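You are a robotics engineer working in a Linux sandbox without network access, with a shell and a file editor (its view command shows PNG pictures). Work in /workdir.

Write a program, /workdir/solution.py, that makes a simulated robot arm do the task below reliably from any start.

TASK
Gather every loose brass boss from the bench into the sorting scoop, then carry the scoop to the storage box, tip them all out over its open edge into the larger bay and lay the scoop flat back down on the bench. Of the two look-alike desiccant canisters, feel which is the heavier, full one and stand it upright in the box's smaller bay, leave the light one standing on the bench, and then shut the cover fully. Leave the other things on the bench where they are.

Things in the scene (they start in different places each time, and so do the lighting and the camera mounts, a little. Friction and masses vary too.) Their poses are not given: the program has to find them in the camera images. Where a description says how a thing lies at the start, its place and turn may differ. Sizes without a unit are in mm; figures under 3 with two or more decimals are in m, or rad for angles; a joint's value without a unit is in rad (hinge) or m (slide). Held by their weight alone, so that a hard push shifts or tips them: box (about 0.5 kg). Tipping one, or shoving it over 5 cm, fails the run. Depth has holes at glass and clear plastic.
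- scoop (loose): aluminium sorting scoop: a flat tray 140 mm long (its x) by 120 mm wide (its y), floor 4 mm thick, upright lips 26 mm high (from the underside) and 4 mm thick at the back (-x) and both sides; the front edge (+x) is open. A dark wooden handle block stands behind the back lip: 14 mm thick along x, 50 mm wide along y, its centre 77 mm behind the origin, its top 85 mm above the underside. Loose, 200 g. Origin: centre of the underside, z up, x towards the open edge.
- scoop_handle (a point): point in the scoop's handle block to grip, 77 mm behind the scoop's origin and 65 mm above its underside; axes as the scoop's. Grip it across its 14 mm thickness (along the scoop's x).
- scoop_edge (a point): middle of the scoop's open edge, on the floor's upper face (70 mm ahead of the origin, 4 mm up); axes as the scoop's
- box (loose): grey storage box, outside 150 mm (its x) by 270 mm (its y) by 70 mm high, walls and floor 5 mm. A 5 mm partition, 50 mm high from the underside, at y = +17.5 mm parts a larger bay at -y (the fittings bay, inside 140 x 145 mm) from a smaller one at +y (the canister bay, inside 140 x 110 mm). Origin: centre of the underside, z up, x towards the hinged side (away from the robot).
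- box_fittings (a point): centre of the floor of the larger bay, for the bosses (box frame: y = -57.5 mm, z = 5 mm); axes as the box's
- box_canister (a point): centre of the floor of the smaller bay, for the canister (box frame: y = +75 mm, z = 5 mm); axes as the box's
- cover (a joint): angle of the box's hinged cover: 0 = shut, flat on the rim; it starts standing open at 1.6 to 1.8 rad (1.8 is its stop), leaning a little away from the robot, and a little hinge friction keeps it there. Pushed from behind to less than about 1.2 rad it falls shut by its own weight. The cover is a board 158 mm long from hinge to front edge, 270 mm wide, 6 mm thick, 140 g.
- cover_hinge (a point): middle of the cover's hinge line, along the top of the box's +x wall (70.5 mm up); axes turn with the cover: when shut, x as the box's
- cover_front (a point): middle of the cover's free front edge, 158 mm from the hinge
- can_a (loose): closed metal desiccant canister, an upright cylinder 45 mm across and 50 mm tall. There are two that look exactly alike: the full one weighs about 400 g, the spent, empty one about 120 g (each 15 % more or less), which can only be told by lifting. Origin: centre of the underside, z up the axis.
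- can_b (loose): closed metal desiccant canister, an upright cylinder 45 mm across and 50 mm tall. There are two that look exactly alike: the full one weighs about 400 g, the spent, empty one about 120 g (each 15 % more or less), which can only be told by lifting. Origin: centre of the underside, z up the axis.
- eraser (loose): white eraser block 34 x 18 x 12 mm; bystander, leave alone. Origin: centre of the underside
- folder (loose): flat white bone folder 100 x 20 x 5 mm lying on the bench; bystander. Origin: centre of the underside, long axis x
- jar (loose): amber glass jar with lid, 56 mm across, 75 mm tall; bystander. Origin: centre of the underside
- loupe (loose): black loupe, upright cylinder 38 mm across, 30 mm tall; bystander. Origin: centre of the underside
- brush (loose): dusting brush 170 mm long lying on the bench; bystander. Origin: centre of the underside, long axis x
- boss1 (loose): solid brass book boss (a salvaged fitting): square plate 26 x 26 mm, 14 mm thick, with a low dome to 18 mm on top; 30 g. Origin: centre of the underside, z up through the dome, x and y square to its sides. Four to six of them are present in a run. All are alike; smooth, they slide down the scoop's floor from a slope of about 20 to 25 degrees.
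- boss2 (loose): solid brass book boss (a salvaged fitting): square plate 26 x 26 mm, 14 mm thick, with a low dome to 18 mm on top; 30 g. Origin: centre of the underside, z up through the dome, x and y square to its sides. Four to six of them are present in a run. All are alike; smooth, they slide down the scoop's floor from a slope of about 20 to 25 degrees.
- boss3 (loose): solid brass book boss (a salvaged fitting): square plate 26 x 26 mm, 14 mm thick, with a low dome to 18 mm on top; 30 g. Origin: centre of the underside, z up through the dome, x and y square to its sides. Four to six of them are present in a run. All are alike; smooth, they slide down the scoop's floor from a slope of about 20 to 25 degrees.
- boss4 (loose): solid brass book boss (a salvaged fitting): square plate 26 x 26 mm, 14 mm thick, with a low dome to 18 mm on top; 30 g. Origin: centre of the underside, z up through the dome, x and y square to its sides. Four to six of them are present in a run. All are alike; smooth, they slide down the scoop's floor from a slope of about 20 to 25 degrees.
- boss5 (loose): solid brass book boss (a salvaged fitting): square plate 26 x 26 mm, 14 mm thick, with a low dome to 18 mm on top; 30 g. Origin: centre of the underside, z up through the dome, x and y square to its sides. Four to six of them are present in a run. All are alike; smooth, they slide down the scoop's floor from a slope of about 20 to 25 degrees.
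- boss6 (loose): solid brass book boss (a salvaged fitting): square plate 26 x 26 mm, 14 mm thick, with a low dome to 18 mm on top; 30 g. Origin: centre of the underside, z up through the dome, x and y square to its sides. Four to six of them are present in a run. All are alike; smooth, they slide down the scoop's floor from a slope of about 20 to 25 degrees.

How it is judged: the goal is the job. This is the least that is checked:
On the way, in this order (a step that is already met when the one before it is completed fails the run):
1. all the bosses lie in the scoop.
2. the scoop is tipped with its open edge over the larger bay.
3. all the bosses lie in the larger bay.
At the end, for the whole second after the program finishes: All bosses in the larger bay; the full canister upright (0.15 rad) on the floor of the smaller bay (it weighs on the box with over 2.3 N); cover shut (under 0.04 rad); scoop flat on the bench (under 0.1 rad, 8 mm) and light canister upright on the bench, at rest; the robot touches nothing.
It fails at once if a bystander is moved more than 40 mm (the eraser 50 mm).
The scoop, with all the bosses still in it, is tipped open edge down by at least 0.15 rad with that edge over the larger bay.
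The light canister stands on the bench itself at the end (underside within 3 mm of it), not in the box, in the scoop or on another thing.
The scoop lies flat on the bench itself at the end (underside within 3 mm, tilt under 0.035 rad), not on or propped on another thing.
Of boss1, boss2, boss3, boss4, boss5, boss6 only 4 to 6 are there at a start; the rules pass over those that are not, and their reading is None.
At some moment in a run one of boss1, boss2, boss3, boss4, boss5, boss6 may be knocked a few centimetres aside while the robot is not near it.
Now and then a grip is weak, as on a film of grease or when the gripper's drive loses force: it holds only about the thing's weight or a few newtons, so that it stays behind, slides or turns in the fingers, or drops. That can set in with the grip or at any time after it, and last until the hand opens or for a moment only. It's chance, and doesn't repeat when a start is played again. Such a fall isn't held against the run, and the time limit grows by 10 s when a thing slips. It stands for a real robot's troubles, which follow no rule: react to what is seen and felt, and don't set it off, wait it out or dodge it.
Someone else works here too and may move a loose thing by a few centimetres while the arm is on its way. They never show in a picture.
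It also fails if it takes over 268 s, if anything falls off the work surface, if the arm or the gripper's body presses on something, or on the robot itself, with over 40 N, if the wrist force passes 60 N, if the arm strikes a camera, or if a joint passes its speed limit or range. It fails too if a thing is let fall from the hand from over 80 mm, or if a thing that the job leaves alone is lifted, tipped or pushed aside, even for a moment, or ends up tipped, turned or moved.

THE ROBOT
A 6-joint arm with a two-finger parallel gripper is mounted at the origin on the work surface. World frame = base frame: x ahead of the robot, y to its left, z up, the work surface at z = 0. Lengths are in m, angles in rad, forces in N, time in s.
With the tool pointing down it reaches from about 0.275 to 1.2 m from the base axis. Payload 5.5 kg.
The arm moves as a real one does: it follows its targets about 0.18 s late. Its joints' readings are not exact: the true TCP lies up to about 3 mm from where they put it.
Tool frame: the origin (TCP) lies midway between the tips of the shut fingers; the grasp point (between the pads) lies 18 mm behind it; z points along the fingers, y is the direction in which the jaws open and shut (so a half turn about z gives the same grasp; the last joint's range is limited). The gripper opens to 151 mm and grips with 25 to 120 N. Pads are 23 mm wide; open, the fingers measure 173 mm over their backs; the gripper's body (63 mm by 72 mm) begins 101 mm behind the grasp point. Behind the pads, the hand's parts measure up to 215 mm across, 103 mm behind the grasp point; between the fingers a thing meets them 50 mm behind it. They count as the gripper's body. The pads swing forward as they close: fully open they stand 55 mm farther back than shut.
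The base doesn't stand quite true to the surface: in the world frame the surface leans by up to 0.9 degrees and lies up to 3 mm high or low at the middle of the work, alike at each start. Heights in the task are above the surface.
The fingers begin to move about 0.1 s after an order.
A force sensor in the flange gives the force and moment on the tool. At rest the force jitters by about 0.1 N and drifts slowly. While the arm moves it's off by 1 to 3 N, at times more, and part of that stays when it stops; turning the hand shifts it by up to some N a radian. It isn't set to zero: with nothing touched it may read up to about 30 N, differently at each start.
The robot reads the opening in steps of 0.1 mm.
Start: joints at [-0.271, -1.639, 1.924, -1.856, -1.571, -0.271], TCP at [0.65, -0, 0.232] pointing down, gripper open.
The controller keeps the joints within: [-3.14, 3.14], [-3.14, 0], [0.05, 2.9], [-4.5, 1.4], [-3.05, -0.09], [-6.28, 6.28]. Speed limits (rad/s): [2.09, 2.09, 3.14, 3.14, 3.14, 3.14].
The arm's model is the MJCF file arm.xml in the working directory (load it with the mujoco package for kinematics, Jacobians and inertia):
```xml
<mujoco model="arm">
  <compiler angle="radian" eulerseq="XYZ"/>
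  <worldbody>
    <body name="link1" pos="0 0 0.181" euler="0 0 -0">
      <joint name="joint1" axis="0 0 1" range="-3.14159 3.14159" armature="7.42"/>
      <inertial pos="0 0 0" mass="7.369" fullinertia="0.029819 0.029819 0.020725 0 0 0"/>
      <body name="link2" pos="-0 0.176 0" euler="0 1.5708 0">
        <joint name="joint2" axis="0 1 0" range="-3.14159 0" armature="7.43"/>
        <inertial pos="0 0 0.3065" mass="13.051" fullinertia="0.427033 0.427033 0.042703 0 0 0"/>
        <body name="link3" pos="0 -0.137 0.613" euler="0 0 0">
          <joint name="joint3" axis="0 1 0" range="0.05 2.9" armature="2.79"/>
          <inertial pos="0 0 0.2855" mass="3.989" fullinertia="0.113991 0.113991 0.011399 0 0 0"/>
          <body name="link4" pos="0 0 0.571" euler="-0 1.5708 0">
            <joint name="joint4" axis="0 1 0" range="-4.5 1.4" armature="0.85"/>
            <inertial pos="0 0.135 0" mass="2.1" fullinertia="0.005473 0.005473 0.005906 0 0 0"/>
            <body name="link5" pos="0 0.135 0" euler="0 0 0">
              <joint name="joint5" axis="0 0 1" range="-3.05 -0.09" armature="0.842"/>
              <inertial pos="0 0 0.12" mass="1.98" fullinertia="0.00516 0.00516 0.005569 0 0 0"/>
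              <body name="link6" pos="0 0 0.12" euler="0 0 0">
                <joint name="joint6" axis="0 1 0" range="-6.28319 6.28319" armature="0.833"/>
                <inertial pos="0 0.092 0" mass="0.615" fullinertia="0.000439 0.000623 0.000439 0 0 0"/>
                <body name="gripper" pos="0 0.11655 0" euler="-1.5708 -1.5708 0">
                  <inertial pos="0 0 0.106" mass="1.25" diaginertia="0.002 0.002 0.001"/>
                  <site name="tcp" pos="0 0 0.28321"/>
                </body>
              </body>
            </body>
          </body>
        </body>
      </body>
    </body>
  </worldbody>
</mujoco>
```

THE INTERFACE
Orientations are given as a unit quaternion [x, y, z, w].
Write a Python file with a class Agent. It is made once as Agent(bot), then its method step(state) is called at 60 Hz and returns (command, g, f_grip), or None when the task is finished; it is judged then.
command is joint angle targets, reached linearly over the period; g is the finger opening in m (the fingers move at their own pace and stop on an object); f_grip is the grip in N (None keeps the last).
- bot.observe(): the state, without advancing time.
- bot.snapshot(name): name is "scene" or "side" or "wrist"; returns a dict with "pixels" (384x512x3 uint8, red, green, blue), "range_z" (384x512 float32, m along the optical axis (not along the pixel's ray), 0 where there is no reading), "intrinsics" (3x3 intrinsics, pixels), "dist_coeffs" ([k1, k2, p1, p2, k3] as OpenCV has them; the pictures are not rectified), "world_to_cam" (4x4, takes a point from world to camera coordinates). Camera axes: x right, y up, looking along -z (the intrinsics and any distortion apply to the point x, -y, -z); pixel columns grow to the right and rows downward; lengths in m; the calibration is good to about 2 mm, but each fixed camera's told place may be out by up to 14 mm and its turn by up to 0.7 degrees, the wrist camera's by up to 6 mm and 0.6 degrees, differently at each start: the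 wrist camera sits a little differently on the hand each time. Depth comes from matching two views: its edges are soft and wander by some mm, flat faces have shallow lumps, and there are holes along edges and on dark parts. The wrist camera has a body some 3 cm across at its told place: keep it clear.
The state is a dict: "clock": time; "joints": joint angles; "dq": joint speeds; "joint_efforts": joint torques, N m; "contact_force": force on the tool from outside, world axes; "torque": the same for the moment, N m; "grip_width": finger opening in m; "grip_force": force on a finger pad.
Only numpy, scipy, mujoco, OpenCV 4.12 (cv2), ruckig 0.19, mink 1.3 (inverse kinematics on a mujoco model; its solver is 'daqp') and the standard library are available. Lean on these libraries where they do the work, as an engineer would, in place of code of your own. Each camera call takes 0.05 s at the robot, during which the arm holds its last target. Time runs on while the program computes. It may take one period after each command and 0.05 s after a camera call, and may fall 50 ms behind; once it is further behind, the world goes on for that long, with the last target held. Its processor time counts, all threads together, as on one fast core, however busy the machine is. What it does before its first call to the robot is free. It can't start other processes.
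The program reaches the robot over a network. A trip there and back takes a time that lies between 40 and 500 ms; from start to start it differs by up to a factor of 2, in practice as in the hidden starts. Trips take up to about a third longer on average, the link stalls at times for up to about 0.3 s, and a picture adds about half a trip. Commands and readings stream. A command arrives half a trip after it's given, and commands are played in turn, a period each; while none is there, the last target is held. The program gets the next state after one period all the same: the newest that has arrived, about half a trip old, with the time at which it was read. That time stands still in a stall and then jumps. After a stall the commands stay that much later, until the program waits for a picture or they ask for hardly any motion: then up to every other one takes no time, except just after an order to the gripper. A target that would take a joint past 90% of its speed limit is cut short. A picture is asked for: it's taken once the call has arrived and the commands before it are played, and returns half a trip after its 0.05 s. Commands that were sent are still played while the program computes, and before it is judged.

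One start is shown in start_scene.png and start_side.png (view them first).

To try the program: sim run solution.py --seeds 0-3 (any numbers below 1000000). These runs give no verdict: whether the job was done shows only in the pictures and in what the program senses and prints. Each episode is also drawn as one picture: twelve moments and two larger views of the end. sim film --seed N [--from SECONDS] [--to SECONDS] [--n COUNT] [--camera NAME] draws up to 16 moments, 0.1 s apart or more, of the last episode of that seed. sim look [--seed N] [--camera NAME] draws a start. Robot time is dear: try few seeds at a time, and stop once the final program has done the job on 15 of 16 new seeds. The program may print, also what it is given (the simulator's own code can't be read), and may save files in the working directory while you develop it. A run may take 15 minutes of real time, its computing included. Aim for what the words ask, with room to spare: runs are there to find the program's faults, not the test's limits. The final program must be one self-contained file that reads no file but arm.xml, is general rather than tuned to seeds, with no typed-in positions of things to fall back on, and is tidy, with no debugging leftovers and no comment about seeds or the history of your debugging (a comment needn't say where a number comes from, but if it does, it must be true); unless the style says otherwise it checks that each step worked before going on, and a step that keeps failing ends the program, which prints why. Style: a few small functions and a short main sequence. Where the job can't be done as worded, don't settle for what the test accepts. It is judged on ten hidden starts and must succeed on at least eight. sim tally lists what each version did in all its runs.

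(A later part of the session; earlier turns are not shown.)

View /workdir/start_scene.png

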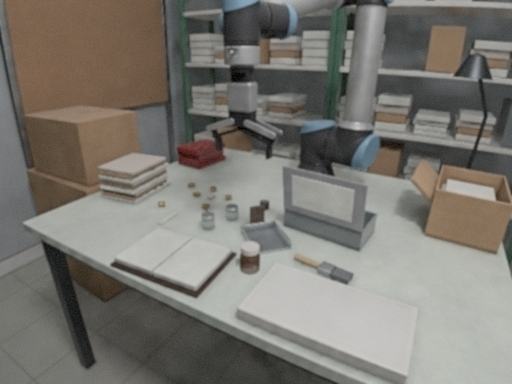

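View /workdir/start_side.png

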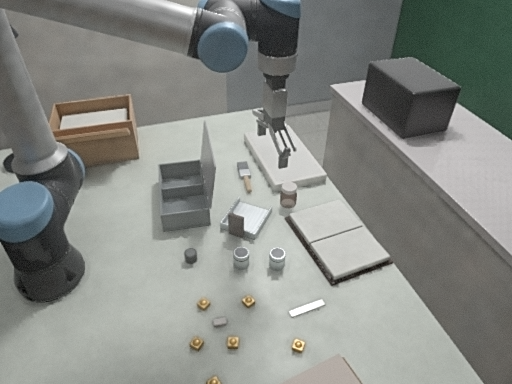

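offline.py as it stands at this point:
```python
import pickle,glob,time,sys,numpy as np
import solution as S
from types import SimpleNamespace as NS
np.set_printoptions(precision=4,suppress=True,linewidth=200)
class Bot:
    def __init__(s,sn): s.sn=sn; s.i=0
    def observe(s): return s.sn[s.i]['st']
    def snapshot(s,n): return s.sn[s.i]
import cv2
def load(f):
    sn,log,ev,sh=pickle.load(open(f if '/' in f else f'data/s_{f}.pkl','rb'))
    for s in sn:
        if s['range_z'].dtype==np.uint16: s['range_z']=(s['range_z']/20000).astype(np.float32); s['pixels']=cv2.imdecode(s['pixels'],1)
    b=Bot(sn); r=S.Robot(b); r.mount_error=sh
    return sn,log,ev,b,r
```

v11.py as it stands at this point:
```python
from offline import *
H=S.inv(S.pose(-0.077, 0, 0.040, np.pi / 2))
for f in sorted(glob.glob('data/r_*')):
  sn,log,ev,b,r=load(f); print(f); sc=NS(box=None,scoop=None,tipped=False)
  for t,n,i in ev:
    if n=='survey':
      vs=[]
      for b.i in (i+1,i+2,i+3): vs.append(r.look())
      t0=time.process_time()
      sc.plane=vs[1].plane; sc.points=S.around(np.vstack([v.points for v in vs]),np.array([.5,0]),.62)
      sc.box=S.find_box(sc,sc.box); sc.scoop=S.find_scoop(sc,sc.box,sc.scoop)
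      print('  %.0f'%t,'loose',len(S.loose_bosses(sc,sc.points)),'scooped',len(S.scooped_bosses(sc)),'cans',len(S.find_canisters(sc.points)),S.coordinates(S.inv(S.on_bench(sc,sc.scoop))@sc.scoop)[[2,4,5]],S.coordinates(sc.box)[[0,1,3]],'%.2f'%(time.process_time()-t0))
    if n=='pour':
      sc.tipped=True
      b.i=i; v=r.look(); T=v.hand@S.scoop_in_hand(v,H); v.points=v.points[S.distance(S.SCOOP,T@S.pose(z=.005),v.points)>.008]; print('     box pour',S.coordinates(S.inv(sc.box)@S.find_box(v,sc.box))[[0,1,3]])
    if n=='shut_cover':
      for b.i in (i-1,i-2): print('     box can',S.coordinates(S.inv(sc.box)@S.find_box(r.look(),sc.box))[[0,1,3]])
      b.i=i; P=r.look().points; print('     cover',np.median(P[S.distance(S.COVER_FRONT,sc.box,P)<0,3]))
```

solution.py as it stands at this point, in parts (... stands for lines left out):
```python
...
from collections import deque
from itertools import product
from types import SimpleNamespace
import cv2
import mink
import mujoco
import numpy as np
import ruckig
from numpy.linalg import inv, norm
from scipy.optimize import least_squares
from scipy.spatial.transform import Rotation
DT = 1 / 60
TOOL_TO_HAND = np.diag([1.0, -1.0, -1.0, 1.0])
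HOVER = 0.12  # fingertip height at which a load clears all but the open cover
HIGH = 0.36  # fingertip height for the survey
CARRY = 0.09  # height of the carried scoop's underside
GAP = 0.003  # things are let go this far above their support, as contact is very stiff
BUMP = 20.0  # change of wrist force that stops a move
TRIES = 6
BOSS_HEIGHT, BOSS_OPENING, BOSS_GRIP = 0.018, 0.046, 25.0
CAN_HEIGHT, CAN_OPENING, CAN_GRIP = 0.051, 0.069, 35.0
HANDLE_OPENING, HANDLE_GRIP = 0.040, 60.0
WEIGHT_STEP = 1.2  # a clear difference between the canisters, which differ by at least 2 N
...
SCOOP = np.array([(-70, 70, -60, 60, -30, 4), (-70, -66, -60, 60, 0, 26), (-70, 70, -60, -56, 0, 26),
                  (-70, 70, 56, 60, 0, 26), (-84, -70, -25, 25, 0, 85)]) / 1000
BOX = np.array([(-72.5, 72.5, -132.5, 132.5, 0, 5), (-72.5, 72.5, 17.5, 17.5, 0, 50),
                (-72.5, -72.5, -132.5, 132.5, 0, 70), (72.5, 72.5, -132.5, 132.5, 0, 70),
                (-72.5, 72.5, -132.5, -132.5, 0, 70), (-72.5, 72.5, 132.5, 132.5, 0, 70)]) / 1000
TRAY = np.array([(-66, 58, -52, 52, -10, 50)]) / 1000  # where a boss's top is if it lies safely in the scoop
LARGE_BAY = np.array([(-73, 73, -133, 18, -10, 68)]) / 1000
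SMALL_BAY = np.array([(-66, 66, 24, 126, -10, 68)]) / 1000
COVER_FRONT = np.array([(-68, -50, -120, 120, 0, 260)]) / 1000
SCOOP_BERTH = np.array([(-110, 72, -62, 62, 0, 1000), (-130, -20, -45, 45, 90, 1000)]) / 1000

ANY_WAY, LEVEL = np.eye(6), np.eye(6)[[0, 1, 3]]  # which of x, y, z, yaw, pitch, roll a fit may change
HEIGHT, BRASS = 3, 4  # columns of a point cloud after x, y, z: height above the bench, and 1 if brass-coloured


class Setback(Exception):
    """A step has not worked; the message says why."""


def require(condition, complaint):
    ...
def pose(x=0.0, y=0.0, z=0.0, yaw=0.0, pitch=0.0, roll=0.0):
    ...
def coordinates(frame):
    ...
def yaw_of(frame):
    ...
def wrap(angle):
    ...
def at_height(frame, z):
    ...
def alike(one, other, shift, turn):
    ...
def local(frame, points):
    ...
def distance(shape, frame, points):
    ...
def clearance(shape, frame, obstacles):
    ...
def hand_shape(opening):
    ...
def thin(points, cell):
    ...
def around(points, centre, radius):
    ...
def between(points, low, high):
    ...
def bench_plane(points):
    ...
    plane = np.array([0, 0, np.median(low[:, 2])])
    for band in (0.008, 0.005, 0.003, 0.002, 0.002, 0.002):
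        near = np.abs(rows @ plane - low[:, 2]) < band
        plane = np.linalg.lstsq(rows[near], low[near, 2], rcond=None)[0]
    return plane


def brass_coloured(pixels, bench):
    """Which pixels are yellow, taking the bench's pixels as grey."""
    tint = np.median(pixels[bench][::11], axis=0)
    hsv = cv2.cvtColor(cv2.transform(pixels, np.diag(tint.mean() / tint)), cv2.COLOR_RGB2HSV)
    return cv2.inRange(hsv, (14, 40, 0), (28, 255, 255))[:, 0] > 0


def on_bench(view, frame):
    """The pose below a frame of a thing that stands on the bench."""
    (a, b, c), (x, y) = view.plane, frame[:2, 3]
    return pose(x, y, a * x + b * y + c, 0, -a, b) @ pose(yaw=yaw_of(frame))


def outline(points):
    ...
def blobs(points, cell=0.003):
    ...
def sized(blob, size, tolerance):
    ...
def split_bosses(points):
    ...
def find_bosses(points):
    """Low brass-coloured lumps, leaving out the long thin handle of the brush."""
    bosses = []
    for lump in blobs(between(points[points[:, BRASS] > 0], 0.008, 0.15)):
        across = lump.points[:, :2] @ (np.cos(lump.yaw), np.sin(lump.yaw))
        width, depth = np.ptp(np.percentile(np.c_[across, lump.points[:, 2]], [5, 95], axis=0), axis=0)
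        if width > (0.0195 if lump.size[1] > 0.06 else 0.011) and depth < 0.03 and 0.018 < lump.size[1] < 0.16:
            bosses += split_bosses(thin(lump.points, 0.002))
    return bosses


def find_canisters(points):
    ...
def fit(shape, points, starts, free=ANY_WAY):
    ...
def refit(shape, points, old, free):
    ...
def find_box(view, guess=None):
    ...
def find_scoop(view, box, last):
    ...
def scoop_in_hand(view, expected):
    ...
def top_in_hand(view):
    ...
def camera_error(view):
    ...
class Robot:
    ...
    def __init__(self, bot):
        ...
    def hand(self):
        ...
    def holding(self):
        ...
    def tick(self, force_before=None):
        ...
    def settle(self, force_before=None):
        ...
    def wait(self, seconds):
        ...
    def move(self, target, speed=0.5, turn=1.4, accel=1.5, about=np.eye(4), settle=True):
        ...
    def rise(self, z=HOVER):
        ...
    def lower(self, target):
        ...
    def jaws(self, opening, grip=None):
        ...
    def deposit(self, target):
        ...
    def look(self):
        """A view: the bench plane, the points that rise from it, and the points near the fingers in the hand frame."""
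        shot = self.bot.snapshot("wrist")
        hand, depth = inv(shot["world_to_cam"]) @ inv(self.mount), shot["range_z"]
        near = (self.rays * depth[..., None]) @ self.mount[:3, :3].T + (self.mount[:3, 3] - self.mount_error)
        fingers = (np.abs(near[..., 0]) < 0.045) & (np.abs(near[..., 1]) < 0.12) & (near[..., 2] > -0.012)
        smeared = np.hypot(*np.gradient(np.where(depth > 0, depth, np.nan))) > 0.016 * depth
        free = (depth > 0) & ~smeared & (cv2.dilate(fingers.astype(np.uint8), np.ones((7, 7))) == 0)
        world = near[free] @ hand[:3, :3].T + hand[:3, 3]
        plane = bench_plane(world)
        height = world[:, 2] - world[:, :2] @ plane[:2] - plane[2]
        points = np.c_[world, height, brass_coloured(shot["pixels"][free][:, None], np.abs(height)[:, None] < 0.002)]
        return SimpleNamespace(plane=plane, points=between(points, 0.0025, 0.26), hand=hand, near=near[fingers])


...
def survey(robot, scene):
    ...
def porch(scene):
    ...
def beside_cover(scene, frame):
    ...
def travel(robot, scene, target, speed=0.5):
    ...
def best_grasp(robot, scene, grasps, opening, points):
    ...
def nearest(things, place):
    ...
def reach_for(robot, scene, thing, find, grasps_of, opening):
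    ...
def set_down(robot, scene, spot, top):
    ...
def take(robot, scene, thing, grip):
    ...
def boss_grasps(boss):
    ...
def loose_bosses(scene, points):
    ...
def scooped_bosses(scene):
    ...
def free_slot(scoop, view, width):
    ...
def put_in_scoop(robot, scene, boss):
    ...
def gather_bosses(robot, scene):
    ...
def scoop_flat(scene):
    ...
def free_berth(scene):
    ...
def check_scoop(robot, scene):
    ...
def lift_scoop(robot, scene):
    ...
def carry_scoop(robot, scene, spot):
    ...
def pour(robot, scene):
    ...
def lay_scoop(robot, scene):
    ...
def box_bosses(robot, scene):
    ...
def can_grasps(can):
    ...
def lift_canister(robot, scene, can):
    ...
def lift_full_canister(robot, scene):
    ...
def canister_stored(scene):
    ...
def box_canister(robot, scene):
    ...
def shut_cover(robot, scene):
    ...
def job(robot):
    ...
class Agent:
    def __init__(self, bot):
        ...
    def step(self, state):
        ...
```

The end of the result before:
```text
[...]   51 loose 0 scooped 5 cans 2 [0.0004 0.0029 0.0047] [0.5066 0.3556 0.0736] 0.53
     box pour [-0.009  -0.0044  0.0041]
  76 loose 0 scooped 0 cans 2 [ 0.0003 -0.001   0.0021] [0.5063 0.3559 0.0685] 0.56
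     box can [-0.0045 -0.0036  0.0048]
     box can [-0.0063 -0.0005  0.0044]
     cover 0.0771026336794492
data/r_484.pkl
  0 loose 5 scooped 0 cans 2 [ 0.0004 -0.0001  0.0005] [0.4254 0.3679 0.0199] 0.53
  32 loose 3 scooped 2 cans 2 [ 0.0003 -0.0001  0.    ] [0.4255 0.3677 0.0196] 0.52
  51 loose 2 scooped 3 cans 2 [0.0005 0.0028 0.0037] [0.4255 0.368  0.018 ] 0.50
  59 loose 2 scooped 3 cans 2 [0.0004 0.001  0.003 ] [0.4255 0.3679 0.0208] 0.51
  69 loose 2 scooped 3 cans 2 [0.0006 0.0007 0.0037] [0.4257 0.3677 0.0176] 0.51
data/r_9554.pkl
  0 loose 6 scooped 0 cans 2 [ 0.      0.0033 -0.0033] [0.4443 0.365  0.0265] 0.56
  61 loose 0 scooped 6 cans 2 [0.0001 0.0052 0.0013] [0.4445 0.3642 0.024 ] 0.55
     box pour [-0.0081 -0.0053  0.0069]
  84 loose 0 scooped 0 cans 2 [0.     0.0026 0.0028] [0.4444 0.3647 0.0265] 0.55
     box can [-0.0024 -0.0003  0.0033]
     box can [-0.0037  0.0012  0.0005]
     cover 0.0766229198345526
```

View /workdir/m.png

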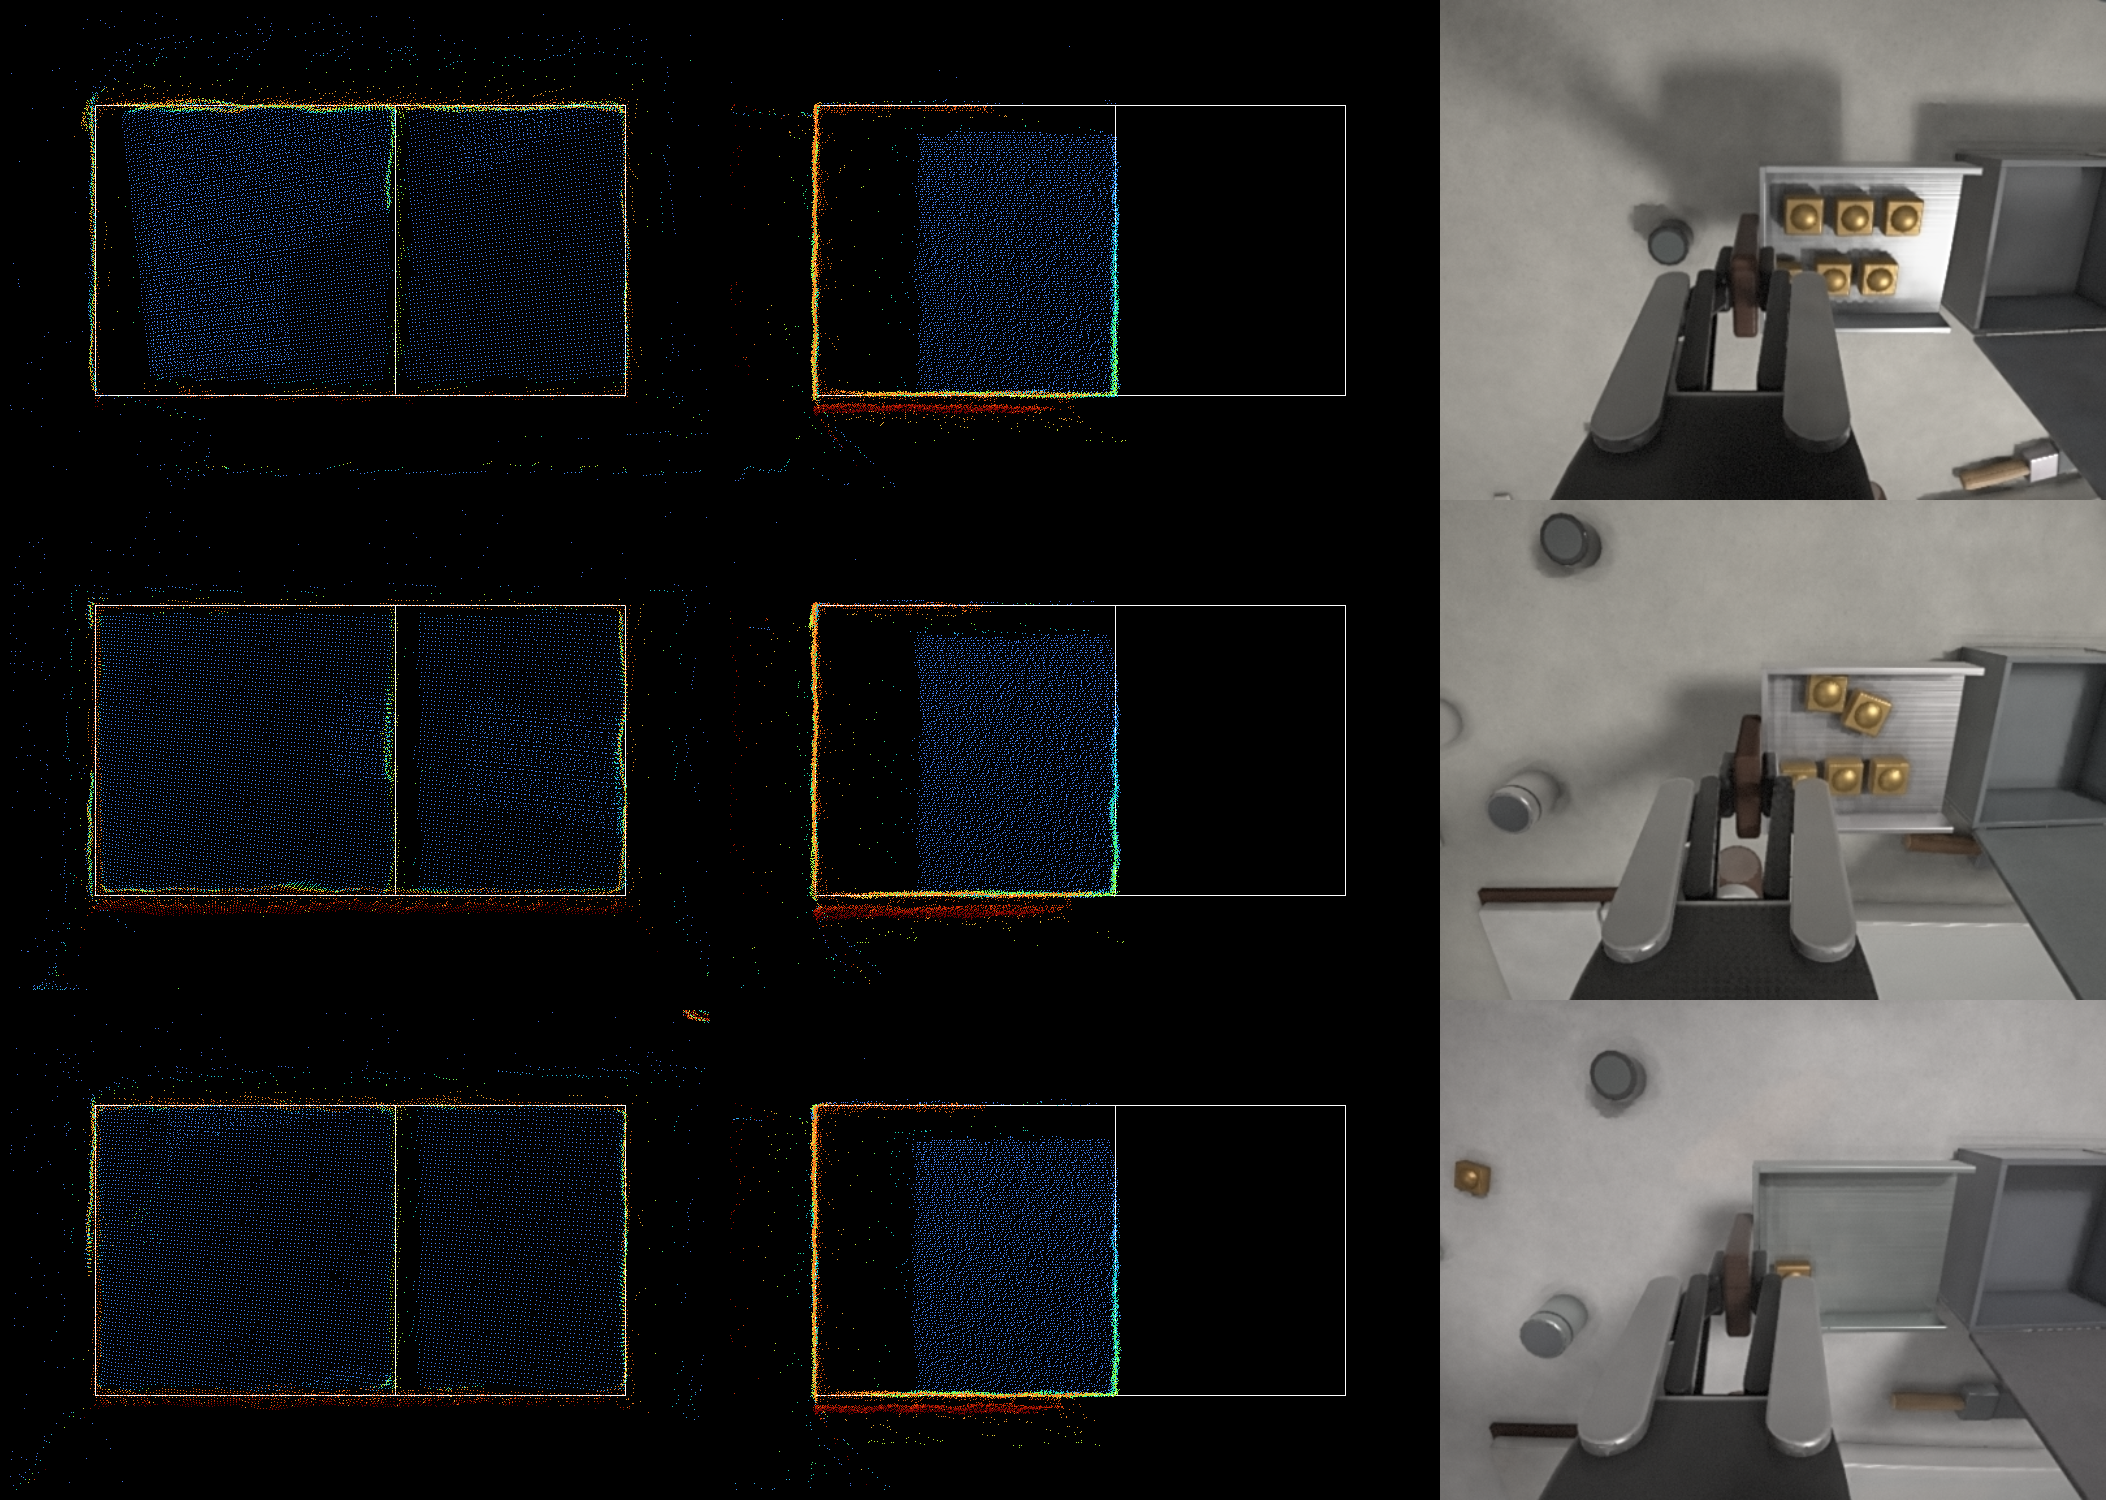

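```bash
cd /workdir; cat > v13.py <<'E'
from offline import *
for f in sorted(glob.glob('data/r_*')):
  sn,log,ev,b,r=load(f); print(f)
  for t,n,i in ev:
    if n=='survey':
      vs=[]
      for b.i in (i+1,i+2,i+3): vs.append(r.look())
      P=S.around(np.vstack([v.points for v in vs]),np.array([.5,0]),.62)
      for l in S.blobs(S.between(P[P[:,4]>0],.008,.15)):
        ac=l.points[:,:2]@(np.cos(l.yaw),np.sin(l.yaw)); w,d=np.ptp(np.percentile(np.c_[ac,l.points[:,2]],[5,95],axis=0),axis=0)
        if d<.03 and w>.008 and (l.size[1]>.035 or l.place[1]>0.1 or l.size[0]<.022): print('  %.0f'%t,l.place,l.size,len(l.points),'w %.4f d %.4f h %.4f'%(w,d,l.height),len(S.find_bosses(l.points)))
E
python v13.py
```

```text
data/r_1252.pkl
  0 [0.6577 0.2399 0.0162] [0.0233 0.0815] 750 w 0.0170 d 0.0100 h 0.0207 0
  15 [0.1982 0.4863 0.1367] [0.02   0.0224] 38 w 0.0188 d 0.0125 h 0.1500 0
  15 [0.6567 0.2399 0.0167] [0.0233 0.0821] 773 w 0.0171 d 0.0109 h 0.0210 0
  38 [0.4543 0.35   0.0119] [0.0309 0.031 ] 240 w 0.0261 d 0.0110 h 0.0201 1
  38 [0.657  0.2402 0.0162] [0.0215 0.0827] 768 w 0.0171 d 0.0100 h 0.0204 0
data/r_1424.pkl
  0 [0.682  0.2028 0.0184] [0.021  0.0805] 758 w 0.0171 d 0.0111 h 0.0211 0
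  51 [ 0.5645 -0.0957  0.0211] [0.0287 0.0597] 678 w 0.0244 d 0.0120 h 0.0221 2
  51 [ 0.6144 -0.1024  0.0218] [0.0325 0.0551] 630 w 0.0259 d 0.0116 h 0.0225 2
  51 [0.6821 0.2032 0.0184] [0.0225 0.0796] 771 w 0.0171 d 0.0116 h 0.0209 0
  58 [ 0.5648 -0.0956  0.0211] [0.0288 0.0591] 683 w 0.0243 d 0.0123 h 0.0222 2
  58 [ 0.5952 -0.1352  0.0842] [0.0095 0.0192] 26 w 0.0082 d 0.0136 h 0.0860 0
  58 [ 0.6153 -0.1032  0.0214] [0.0307 0.0577] 617 w 0.0242 d 0.0115 h 0.0222 2
  58 [0.6817 0.2035 0.0185] [0.0215 0.0796] 759 w 0.0169 d 0.0114 h 0.0209 0
  81 [0.3879 0.3192 0.0162] [0.0282 0.0329] 235 w 0.0235 d 0.0127 h 0.0231 1
  81 [0.4058 0.3552 0.0136] [0.0283 0.0296] 224 w 0.0249 d 0.0113 h 0.0206 1
  81 [0.4359 0.308  0.0164] [0.0287 0.0303] 238 w 0.0247 d 0.0123 h 0.0226 1
  81 [0.4603 0.3472 0.0233] [0.0306 0.0657] 554 w 0.0256 d 0.0159 h 0.0305 2
  81 [0.6824 0.2031 0.0181] [0.0212 0.0798] 748 w 0.0166 d 0.0110 h 0.0209 0
data/r_2140.pkl
  0 [0.5768 0.3859 0.0153] [0.0211 0.0794] 382 w 0.0159 d 0.0110 h 0.0214 0
  50 [ 0.4714 -0.086   0.0196] [0.0339 0.0966] 914 w 0.0248 d 0.0124 h 0.0224 3
  50 [0.5764 0.3856 0.0148] [0.0197 0.0796] 389 w 0.0161 d 0.0103 h 0.0209 0
  81 [0.5706 0.1505 0.0308] [0.0745 0.1051] 1320 w 0.0628 d 0.0241 h 0.0347 5
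  81 [0.5758 0.3854 0.0152] [0.0205 0.0797] 390 w 0.0166 d 0.0108 h 0.0213 0
data/r_3827.pkl
  0 [ 0.415  -0.3603  0.0174] [0.0217 0.0267] 180 w 0.0187 d 0.0089 h 0.0181 1
  0 [0.6896 0.2235 0.0194] [0.0239 0.0811] 829 w 0.0175 d 0.0112 h 0.0210 0
  61 [0.4847 0.0262 0.0191] [0.0291 0.0633] 530 w 0.0230 d 0.0119 h 0.0219 2
  61 [0.6898 0.2233 0.0192] [0.0234 0.081 ] 829 w 0.0168 d 0.0109 h 0.0210 0
  90 [0.3747 0.2677 0.0166] [0.0673 0.1185] 1931 w 0.0528 d 0.0136 h 0.0232 5
  90 [0.4332 0.2756 0.0166] [0.0274 0.0277] 242 w 0.0236 d 0.0134 h 0.0228 1
  90 [0.69   0.2231 0.0191] [0.0242 0.0813] 844 w 0.0179 d 0.0108 h 0.0208 0
data/r_3872.pkl
  0 [ 0.412  -0.4538  0.015 ] [0.02   0.0294] 178 w 0.0173 d 0.0078 h 0.0175 1
  0 [0.6683 0.236  0.0159] [0.0211 0.0785] 763 w 0.0164 d 0.0105 h 0.0207 0
  42 [ 0.5705 -0.0705  0.0186] [0.0295 0.0628] 631 w 0.0243 d 0.0116 h 0.0222 2
  42 [0.6677 0.2363 0.0161] [0.0223 0.078 ] 763 w 0.0172 d 0.0104 h 0.0212 0
  72 [0.3093 0.2331 0.0265] [0.0298 0.0371] 389 w 0.0189 d 0.0210 h 0.0367 1
  72 [0.3756 0.2611 0.0129] [0.054  0.0907] 1144 w 0.0402 d 0.0122 h 0.0217 3
  72 [0.6678 0.2364 0.0159] [0.0223 0.0785] 767 w 0.0163 d 0.0104 h 0.0209 0
data/r_4055.pkl
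  51 [ 0.5465 -0.071   0.0209] [0.0313 0.062 ] 603 w 0.0247 d 0.0121 h 0.0225 2
  51 [ 0.5968 -0.039   0.0215] [0.0312 0.0957] 768 w 0.0246 d 0.0124 h 0.0221 3
  76 [0.4595 0.3261 0.0136] [0.0281 0.0292] 228 w 0.0244 d 0.0109 h 0.0205 1
  76 [0.5059 0.3477 0.03  ] [0.0467 0.0563] 736 w 0.0396 d 0.0220 h 0.0365 3
  76 [0.528  0.3156 0.0175] [0.0283 0.0288] 231 w 0.0246 d 0.0133 h 0.0229 1
  76 [0.5519 0.3466 0.026 ] [0.0215 0.0337] 169 w 0.0165 d 0.0209 h 0.0313 1
  76 [0.6453 0.239  0.0172] [0.0182 0.0775] 103 w 0.0163 d 0.0103 h 0.0202 0
data/r_484.pkl
  0 [0.6859 0.2216 0.0173] [0.0224 0.0848] 859 w 0.0174 d 0.0114 h 0.0206 0
  32 [ 0.5146 -0.1419  0.0208] [0.03   0.0409] 428 w 0.0241 d 0.0130 h 0.0219 1
  32 [0.6854 0.222  0.0169] [0.0221 0.0835] 802 w 0.0167 d 0.0105 h 0.0205 0
  51 [ 0.4694 -0.2623  0.0173] [0.0314 0.0629] 382 w 0.0239 d 0.0087 h 0.0181 2
  51 [ 0.5244 -0.1275  0.0206] [0.0309 0.0635] 862 w 0.0242 d 0.0123 h 0.0220 2
  51 [0.6865 0.2217 0.0174] [0.0225 0.0843] 839 w 0.0173 d 0.0116 h 0.0206 0
  59 [ 0.4686 -0.2639  0.017 ] [0.0332 0.0626] 359 w 0.0240 d 0.0086 h 0.0179 2
  59 [ 0.5245 -0.1263  0.0207] [0.031  0.0617] 875 w 0.0249 d 0.0122 h 0.0222 2
  59 [0.6861 0.2217 0.017 ] [0.0225 0.0848] 871 w 0.0175 d 0.0110 h 0.0203 0
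  69 [ 0.4709 -0.2644  0.017 ] [0.034  0.0628] 379 w 0.0247 d 0.0085 h 0.0178 2
  69 [ 0.5237 -0.1285  0.0209] [0.0317 0.0651] 866 w 0.0247 d 0.0122 h 0.0221 2
  69 [0.686  0.2219 0.0169] [0.0225 0.0845] 854 w 0.0177 d 0.0109 h 0.0205 0
data/r_9554.pkl
  0 [0.6541 0.2081 0.018 ] [0.0247 0.0807] 805 w 0.0190 d 0.0105 h 0.0204 0
  61 [0.4961 0.0203 0.0193] [0.0327 0.091 ] 861 w 0.0245 d 0.0121 h 0.0218 3
  61 [0.5386 0.0364 0.0191] [0.0327 0.095 ] 698 w 0.0250 d 0.0122 h 0.0216 3
  61 [0.6542 0.2079 0.0181] [0.0252 0.081 ] 832 w 0.0192 d 0.0107 h 0.0205 0
  84 [0.395  0.3591 0.0129] [0.0288 0.0308] 215 w 0.0254 d 0.0112 h 0.0203 1
  84 [0.4188 0.3161 0.0162] [0.0291 0.0292] 232 w 0.0248 d 0.0136 h 0.0228 1
  84 [0.4552 0.3437 0.0277] [0.0728 0.0737] 773 w 0.0644 d 0.0239 h 0.0339 4
  84 [0.6551 0.2075 0.0183] [0.0251 0.0825] 813 w 0.0188 d 0.0108 h 0.0208 0
```

```bash
cd /workdir; python - <<'E'
s=open('solution.py').read()
a=s.index("def brass_coloured"); b=s.index("def on_bench")
s=s[:a]+'''def yellowness(pixels, bench):
    """Saturation of the yellow pixels and 0 for the rest, taking the bench's pixels as grey."""
    tint = np.median(pixels[bench][::11], axis=0)
    balanced = cv2.transform(pixels[:, None], np.diag(tint.mean() / tint))
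    hue, saturation, _ = cv2.cvtColor(balanced, cv2.COLOR_RGB2HSV)[:, 0].T
    return saturation * ((hue >= 14) & (hue <= 28) & (saturation >= 40))


'''+s[b:]
s=s.replace('brass_coloured(shot["pixels"][free][:, None], np.abs(height)[:, None] < 0.002)','yellowness(shot["pixels"][free], np.abs(height) < 0.002)')
s=s.replace("and 1 if brass-coloured","and yellowness").replace("BRASS","YELLOW")
s=s.replace('''"""Low brass-coloured lumps, leaving out the long thin handle of the brush."""''','''"""Low yellow lumps, leaving out the brush's handle, which is narrower and duller."""''')
s=s.replace('''        if width > (0.0195 if lump.size[1] > 0.06 else 0.011) and depth < 0.03 and 0.018 < lump.size[1] < 0.16:
''','''        vivid = np.percentile(lump.points[:, YELLOW], 85) > 90
        least_width = 0.011 if vivid and lump.size[1] < 0.06 else 0.021
        if width > least_width and 0.018 < lump.size[1] < 0.16 and depth < 0.035 and lump.height < 0.1:
''')
open('solution.py','w').write(s)
E
python v11.py | grep -E "loose|data" | cut -c1-32 | paste -sd' ' | sed 's/data/\ndata/g'; python mkdev.py; time sim run dev.py --seeds 1,2,8,9,10,11,12,13 | grep -v picture
```

```text

data/r_1252.pkl   0 loose 4 scooped 0 cans 2 [ 0   15 loose 3 scooped 1 cans 2 [    38 loose 3 scooped 0 cans 2 [  
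data/r_1424.pkl   0 loose 5 scooped 0 cans 2 [0.   51 loose 0 scooped 5 cans 2 [0   58 loose 0 scooped 5 cans 2 [    81 loose 0 scooped 0 cans 2 [0 
data/r_2140.pkl   0 loose 5 scooped 0 cans 2 [-0   50 loose 0 scooped 5 cans 2 [    81 loose 0 scooped 0 cans 2 [  
data/r_3827.pkl   0 loose 6 scooped 0 cans 2 [ 0   61 loose 0 scooped 6 cans 2 [    90 loose 0 scooped 0 cans 2 [  
data/r_3872.pkl   0 loose 4 scooped 0 cans 2 [-0   42 loose 0 scooped 4 cans 2 [    72 loose 0 scooped 0 cans 2 [- 
data/r_4055.pkl   0 loose 5 scooped 0 cans 2 [0.   51 loose 0 scooped 5 cans 2 [0   76 loose 0 scooped 0 cans 2 [  
data/r_484.pkl   0 loose 5 scooped 0 cans 2 [ 0   32 loose 3 scooped 2 cans 2 [    51 loose 2 scooped 3 cans 2 [0   59 loose 2 scooped 3 cans 2 [0   69 loose 2 scooped 3 cans 2 [0 
data/r_9554.pkl   0 loose 6 scooped 0 cans 2 [ 0   61 loose 0 scooped 6 cans 2 [0   84 loose 0 scooped 0 cans 2 [0
seed 1: ran (145.59 s, 2.9 s of it while the program computed)
  peaks (forces smoothed over 0.04 s; joint_speed as a share of its limit): {'wrist_N': 8.93, 'joint_speed': 0.71}; upsets: ['boss5 knocked at 41.1 s']
  printed:
    id 1252
    91.6 s, box_canister: the canister slid in the fingers
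    the full canister weighs 4.2 N, the other 1.8 N
    job done
    survey@0 reach_fo@7 put_in_s@13 reach_fo@18 put_in_s@24 reach_fo@29 put_in_s@34 reach_fo@39 put_in_s@45 survey@50 lift_sco@57 pour@64 lay_scoo@71 survey@77 lift_can@84 reach_fo@84 set_down@92 survey@93 lift_can@100 reach_fo@100 set_down@108 lift_can@109 reach_fo@109 set_down@116 lift_can@117 reach_fo@117 set_down@128 survey@130 shut_cov@138
seed 2: ran (168.88 s, 3.12 s of it while the program computed)
  peaks (forces smoothed over 0.04 s; joint_speed as a share of its limit): {'wrist_N': 10.47, 'joint_speed': 0.77}; upsets: ['boss1 was moved 19 mm at 14.9 s', 'boss6 knocked at 53.1 s']
  printed:
    id 484
    122.4 s, box_canister: the canisters feel alike
    the full canister weighs 3.6 N, the other 1.5 N
    job done
    survey@0 reach_fo@7 put_in_s@14 reach_fo@19 put_in_s@24 reach_fo@29 put_in_s@36 reach_fo@40 put_in_s@46 reach_fo@50 put_in_s@56 survey@61 lift_sco@68 pour@75 lay_scoo@83 survey@89 lift_can@97 reach_fo@97 set_down@104 lift_can@106 reach_fo@106 set_down@113 lift_can@114 reach_fo@114 set_down@121 survey@122 lift_can@130 reach_fo@130 set_down@138 lift_can@139 reach_fo@139 set_down@151 survey@153 shut_cov@161
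seed 8: ran (156.24 s, 3.12 s of it while the program computed)
  peaks (forces smoothed over 0.04 s; joint_speed as a share of its limit): {'wrist_N': 13.12, 'joint_speed': 0.74}; upsets: ['boss1 was moved 16 mm at 11.2 s', 'boss5 knocked at 14.9 s']
  printed:
    id 36
    16.0 s, box_bosses: a boss slipped from the fingers
    the full canister weighs 4.7 N, the other 2.4 N
    job done
    survey@0 reach_fo@7 put_in_s@13 survey@16 reach_fo@23 put_in_s@29 reach_fo@34 put_in_s@40 reach_fo@45 put_in_s@50 reach_fo@55 put_in_s@61 reach_fo@65 put_in_s@71 reach_fo@76 put_in_s@81 survey@86 lift_sco@93 pour@100 lay_scoo@106 survey@112 lift_can@119 reach_fo@119 set_down@127 lift_can@128 reach_fo@128 set_down@139 survey@141 shut_cov@149
seed 9: ran (174.68 s, 3.57 s of it while the program computed)
  peaks (forces smoothed over 0.04 s; joint_speed as a share of its limit): {'wrist_N': 9.3, 'joint_speed': 0.75}; upsets: ['boss1 was moved 22 mm at 14.5 s', 'boss6 knocked at 35.2 s']
  printed:
    id 3883
    103.7 s, box_canister: the canister slid in the fingers
    120.0 s, box_canister: the canister slid in the fingers
    the full canister weighs 4.2 N, the other 1.5 N
    job done
    survey@0 reach_fo@7 put_in_s@13 reach_fo@18 put_in_s@24 reach_fo@29 put_in_s@34 reach_fo@39 put_in_s@44 reach_fo@49 put_in_s@56 survey@61 lift_sco@70 pour@77 lay_scoo@84 survey@89 lift_can@96 reach_fo@96 set_down@104 survey@105 lift_can@112 reach_fo@112 set_down@120 survey@121 lift_can@129 reach_fo@129 set_down@136 lift_can@137 reach_fo@137 set_down@144 lift_can@146 reach_fo@146 set_down@157 survey@159 shut_cov@167
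seed 10: ran (140.29 s, 2.68 s of it while the program computed)
  peaks (forces smoothed over 0.04 s; joint_speed as a share of its limit): {'wrist_N': 11.89, 'joint_speed': 0.77}; upsets: ['boss3 knocked at 15.1 s']
  printed:
    id 2886
    the full canister weighs 4.9 N, the other 1.1 N
    job done
    survey@0 reach_fo@7 put_in_s@13 reach_fo@18 put_in_s@24 reach_fo@29 put_in_s@36 reach_fo@41 put_in_s@46 reach_fo@51 put_in_s@56 survey@61 lift_sco@68 pour@76 lay_scoo@86 survey@94 lift_can@102 reach_fo@102 set_down@110 lift_can@111 reach_fo@111 set_down@122 survey@125 shut_cov@133
seed 11: ran (161.38 s, 2.98 s of it while the program computed)
  peaks (forces smoothed over 0.04 s; joint_speed as a share of its limit): {'wrist_N': 11.52, 'joint_speed': 0.75}; upsets: ['boss5 knocked at 20.9 s']
  printed:
    id 5978
    123.1 s, box_canister: the canister slid in the fingers
    the full canister weighs 4.7 N, the other 2.1 N
    job done
    survey@0 reach_fo@7 put_in_s@13 reach_fo@18 put_in_s@24 reach_fo@29 put_in_s@34 reach_fo@39 put_in_s@44 reach_fo@49 put_in_s@54 survey@59 lift_sco@66 pour@73 lay_scoo@83 survey@91 lift_can@98 reach_fo@98 set_down@106 lift_can@107 reach_fo@107 set_down@115 lift_can@116 reach_fo@116 set_down@123 survey@124 lift_can@132 reach_fo@132 set_down@143 survey@146 shut_cov@154
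seed 12: ran (124.78 s, 3.09 s of it while the program computed)
  peaks (forces smoothed over 0.04 s; joint_speed as a share of its limit): {'wrist_N': 5.84, 'joint_speed': 0.66}; upsets: ['boss2 knocked at 13.6 s']
  printed:
    id 3765
    56.5 s, box_bosses: the fingers closed on nothing
    69.8 s, box_bosses: the fingers closed on nothing
    83.2 s, box_bosses: the fingers closed on nothing
    96.5 s, box_bosses: the fingers closed on nothing
    110.0 s, box_bosses: the fingers closed on nothing
    123.3 s, box_bosses: the fingers closed on nothing
    giving up: box_bosses failed 6 times
    survey@0 reach_fo@7 put_in_s@13 reach_fo@18 put_in_s@24 reach_fo@29 put_in_s@34 reach_fo@39 put_in_s@45 reach_fo@49 survey@56 reach_fo@64 survey@70 reach_fo@77 survey@83 reach_fo@91 survey@96 reach_fo@104 survey@110 reach_fo@118
seed 13: ran (126.37 s, 2.51 s of it while the program computed)
  peaks (forces smoothed over 0.04 s; joint_speed as a share of its limit): {'wrist_N': 10.0, 'joint_speed': 0.75}; upsets: ['scoop was moved 32 mm at 14.3 s', 'boss2 knocked at 45.2 s']
  printed:
    id 2220
    the full canister weighs 5.2 N, the other 2.4 N
    job done
    survey@0 reach_fo@7 put_in_s@13 reach_fo@18 put_in_s@24 reach_fo@29 put_in_s@34 reach_fo@38 put_in_s@44 survey@49 lift_sco@56 pour@63 lay_scoo@73 survey@82 lift_can@89 reach_fo@89 set_down@96 lift_can@97 reach_fo@97 set_down@108 survey@111 shut_cov@119
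8 run

real	4m39.422s
user	0m0.025s
sys	0m0.011s
```

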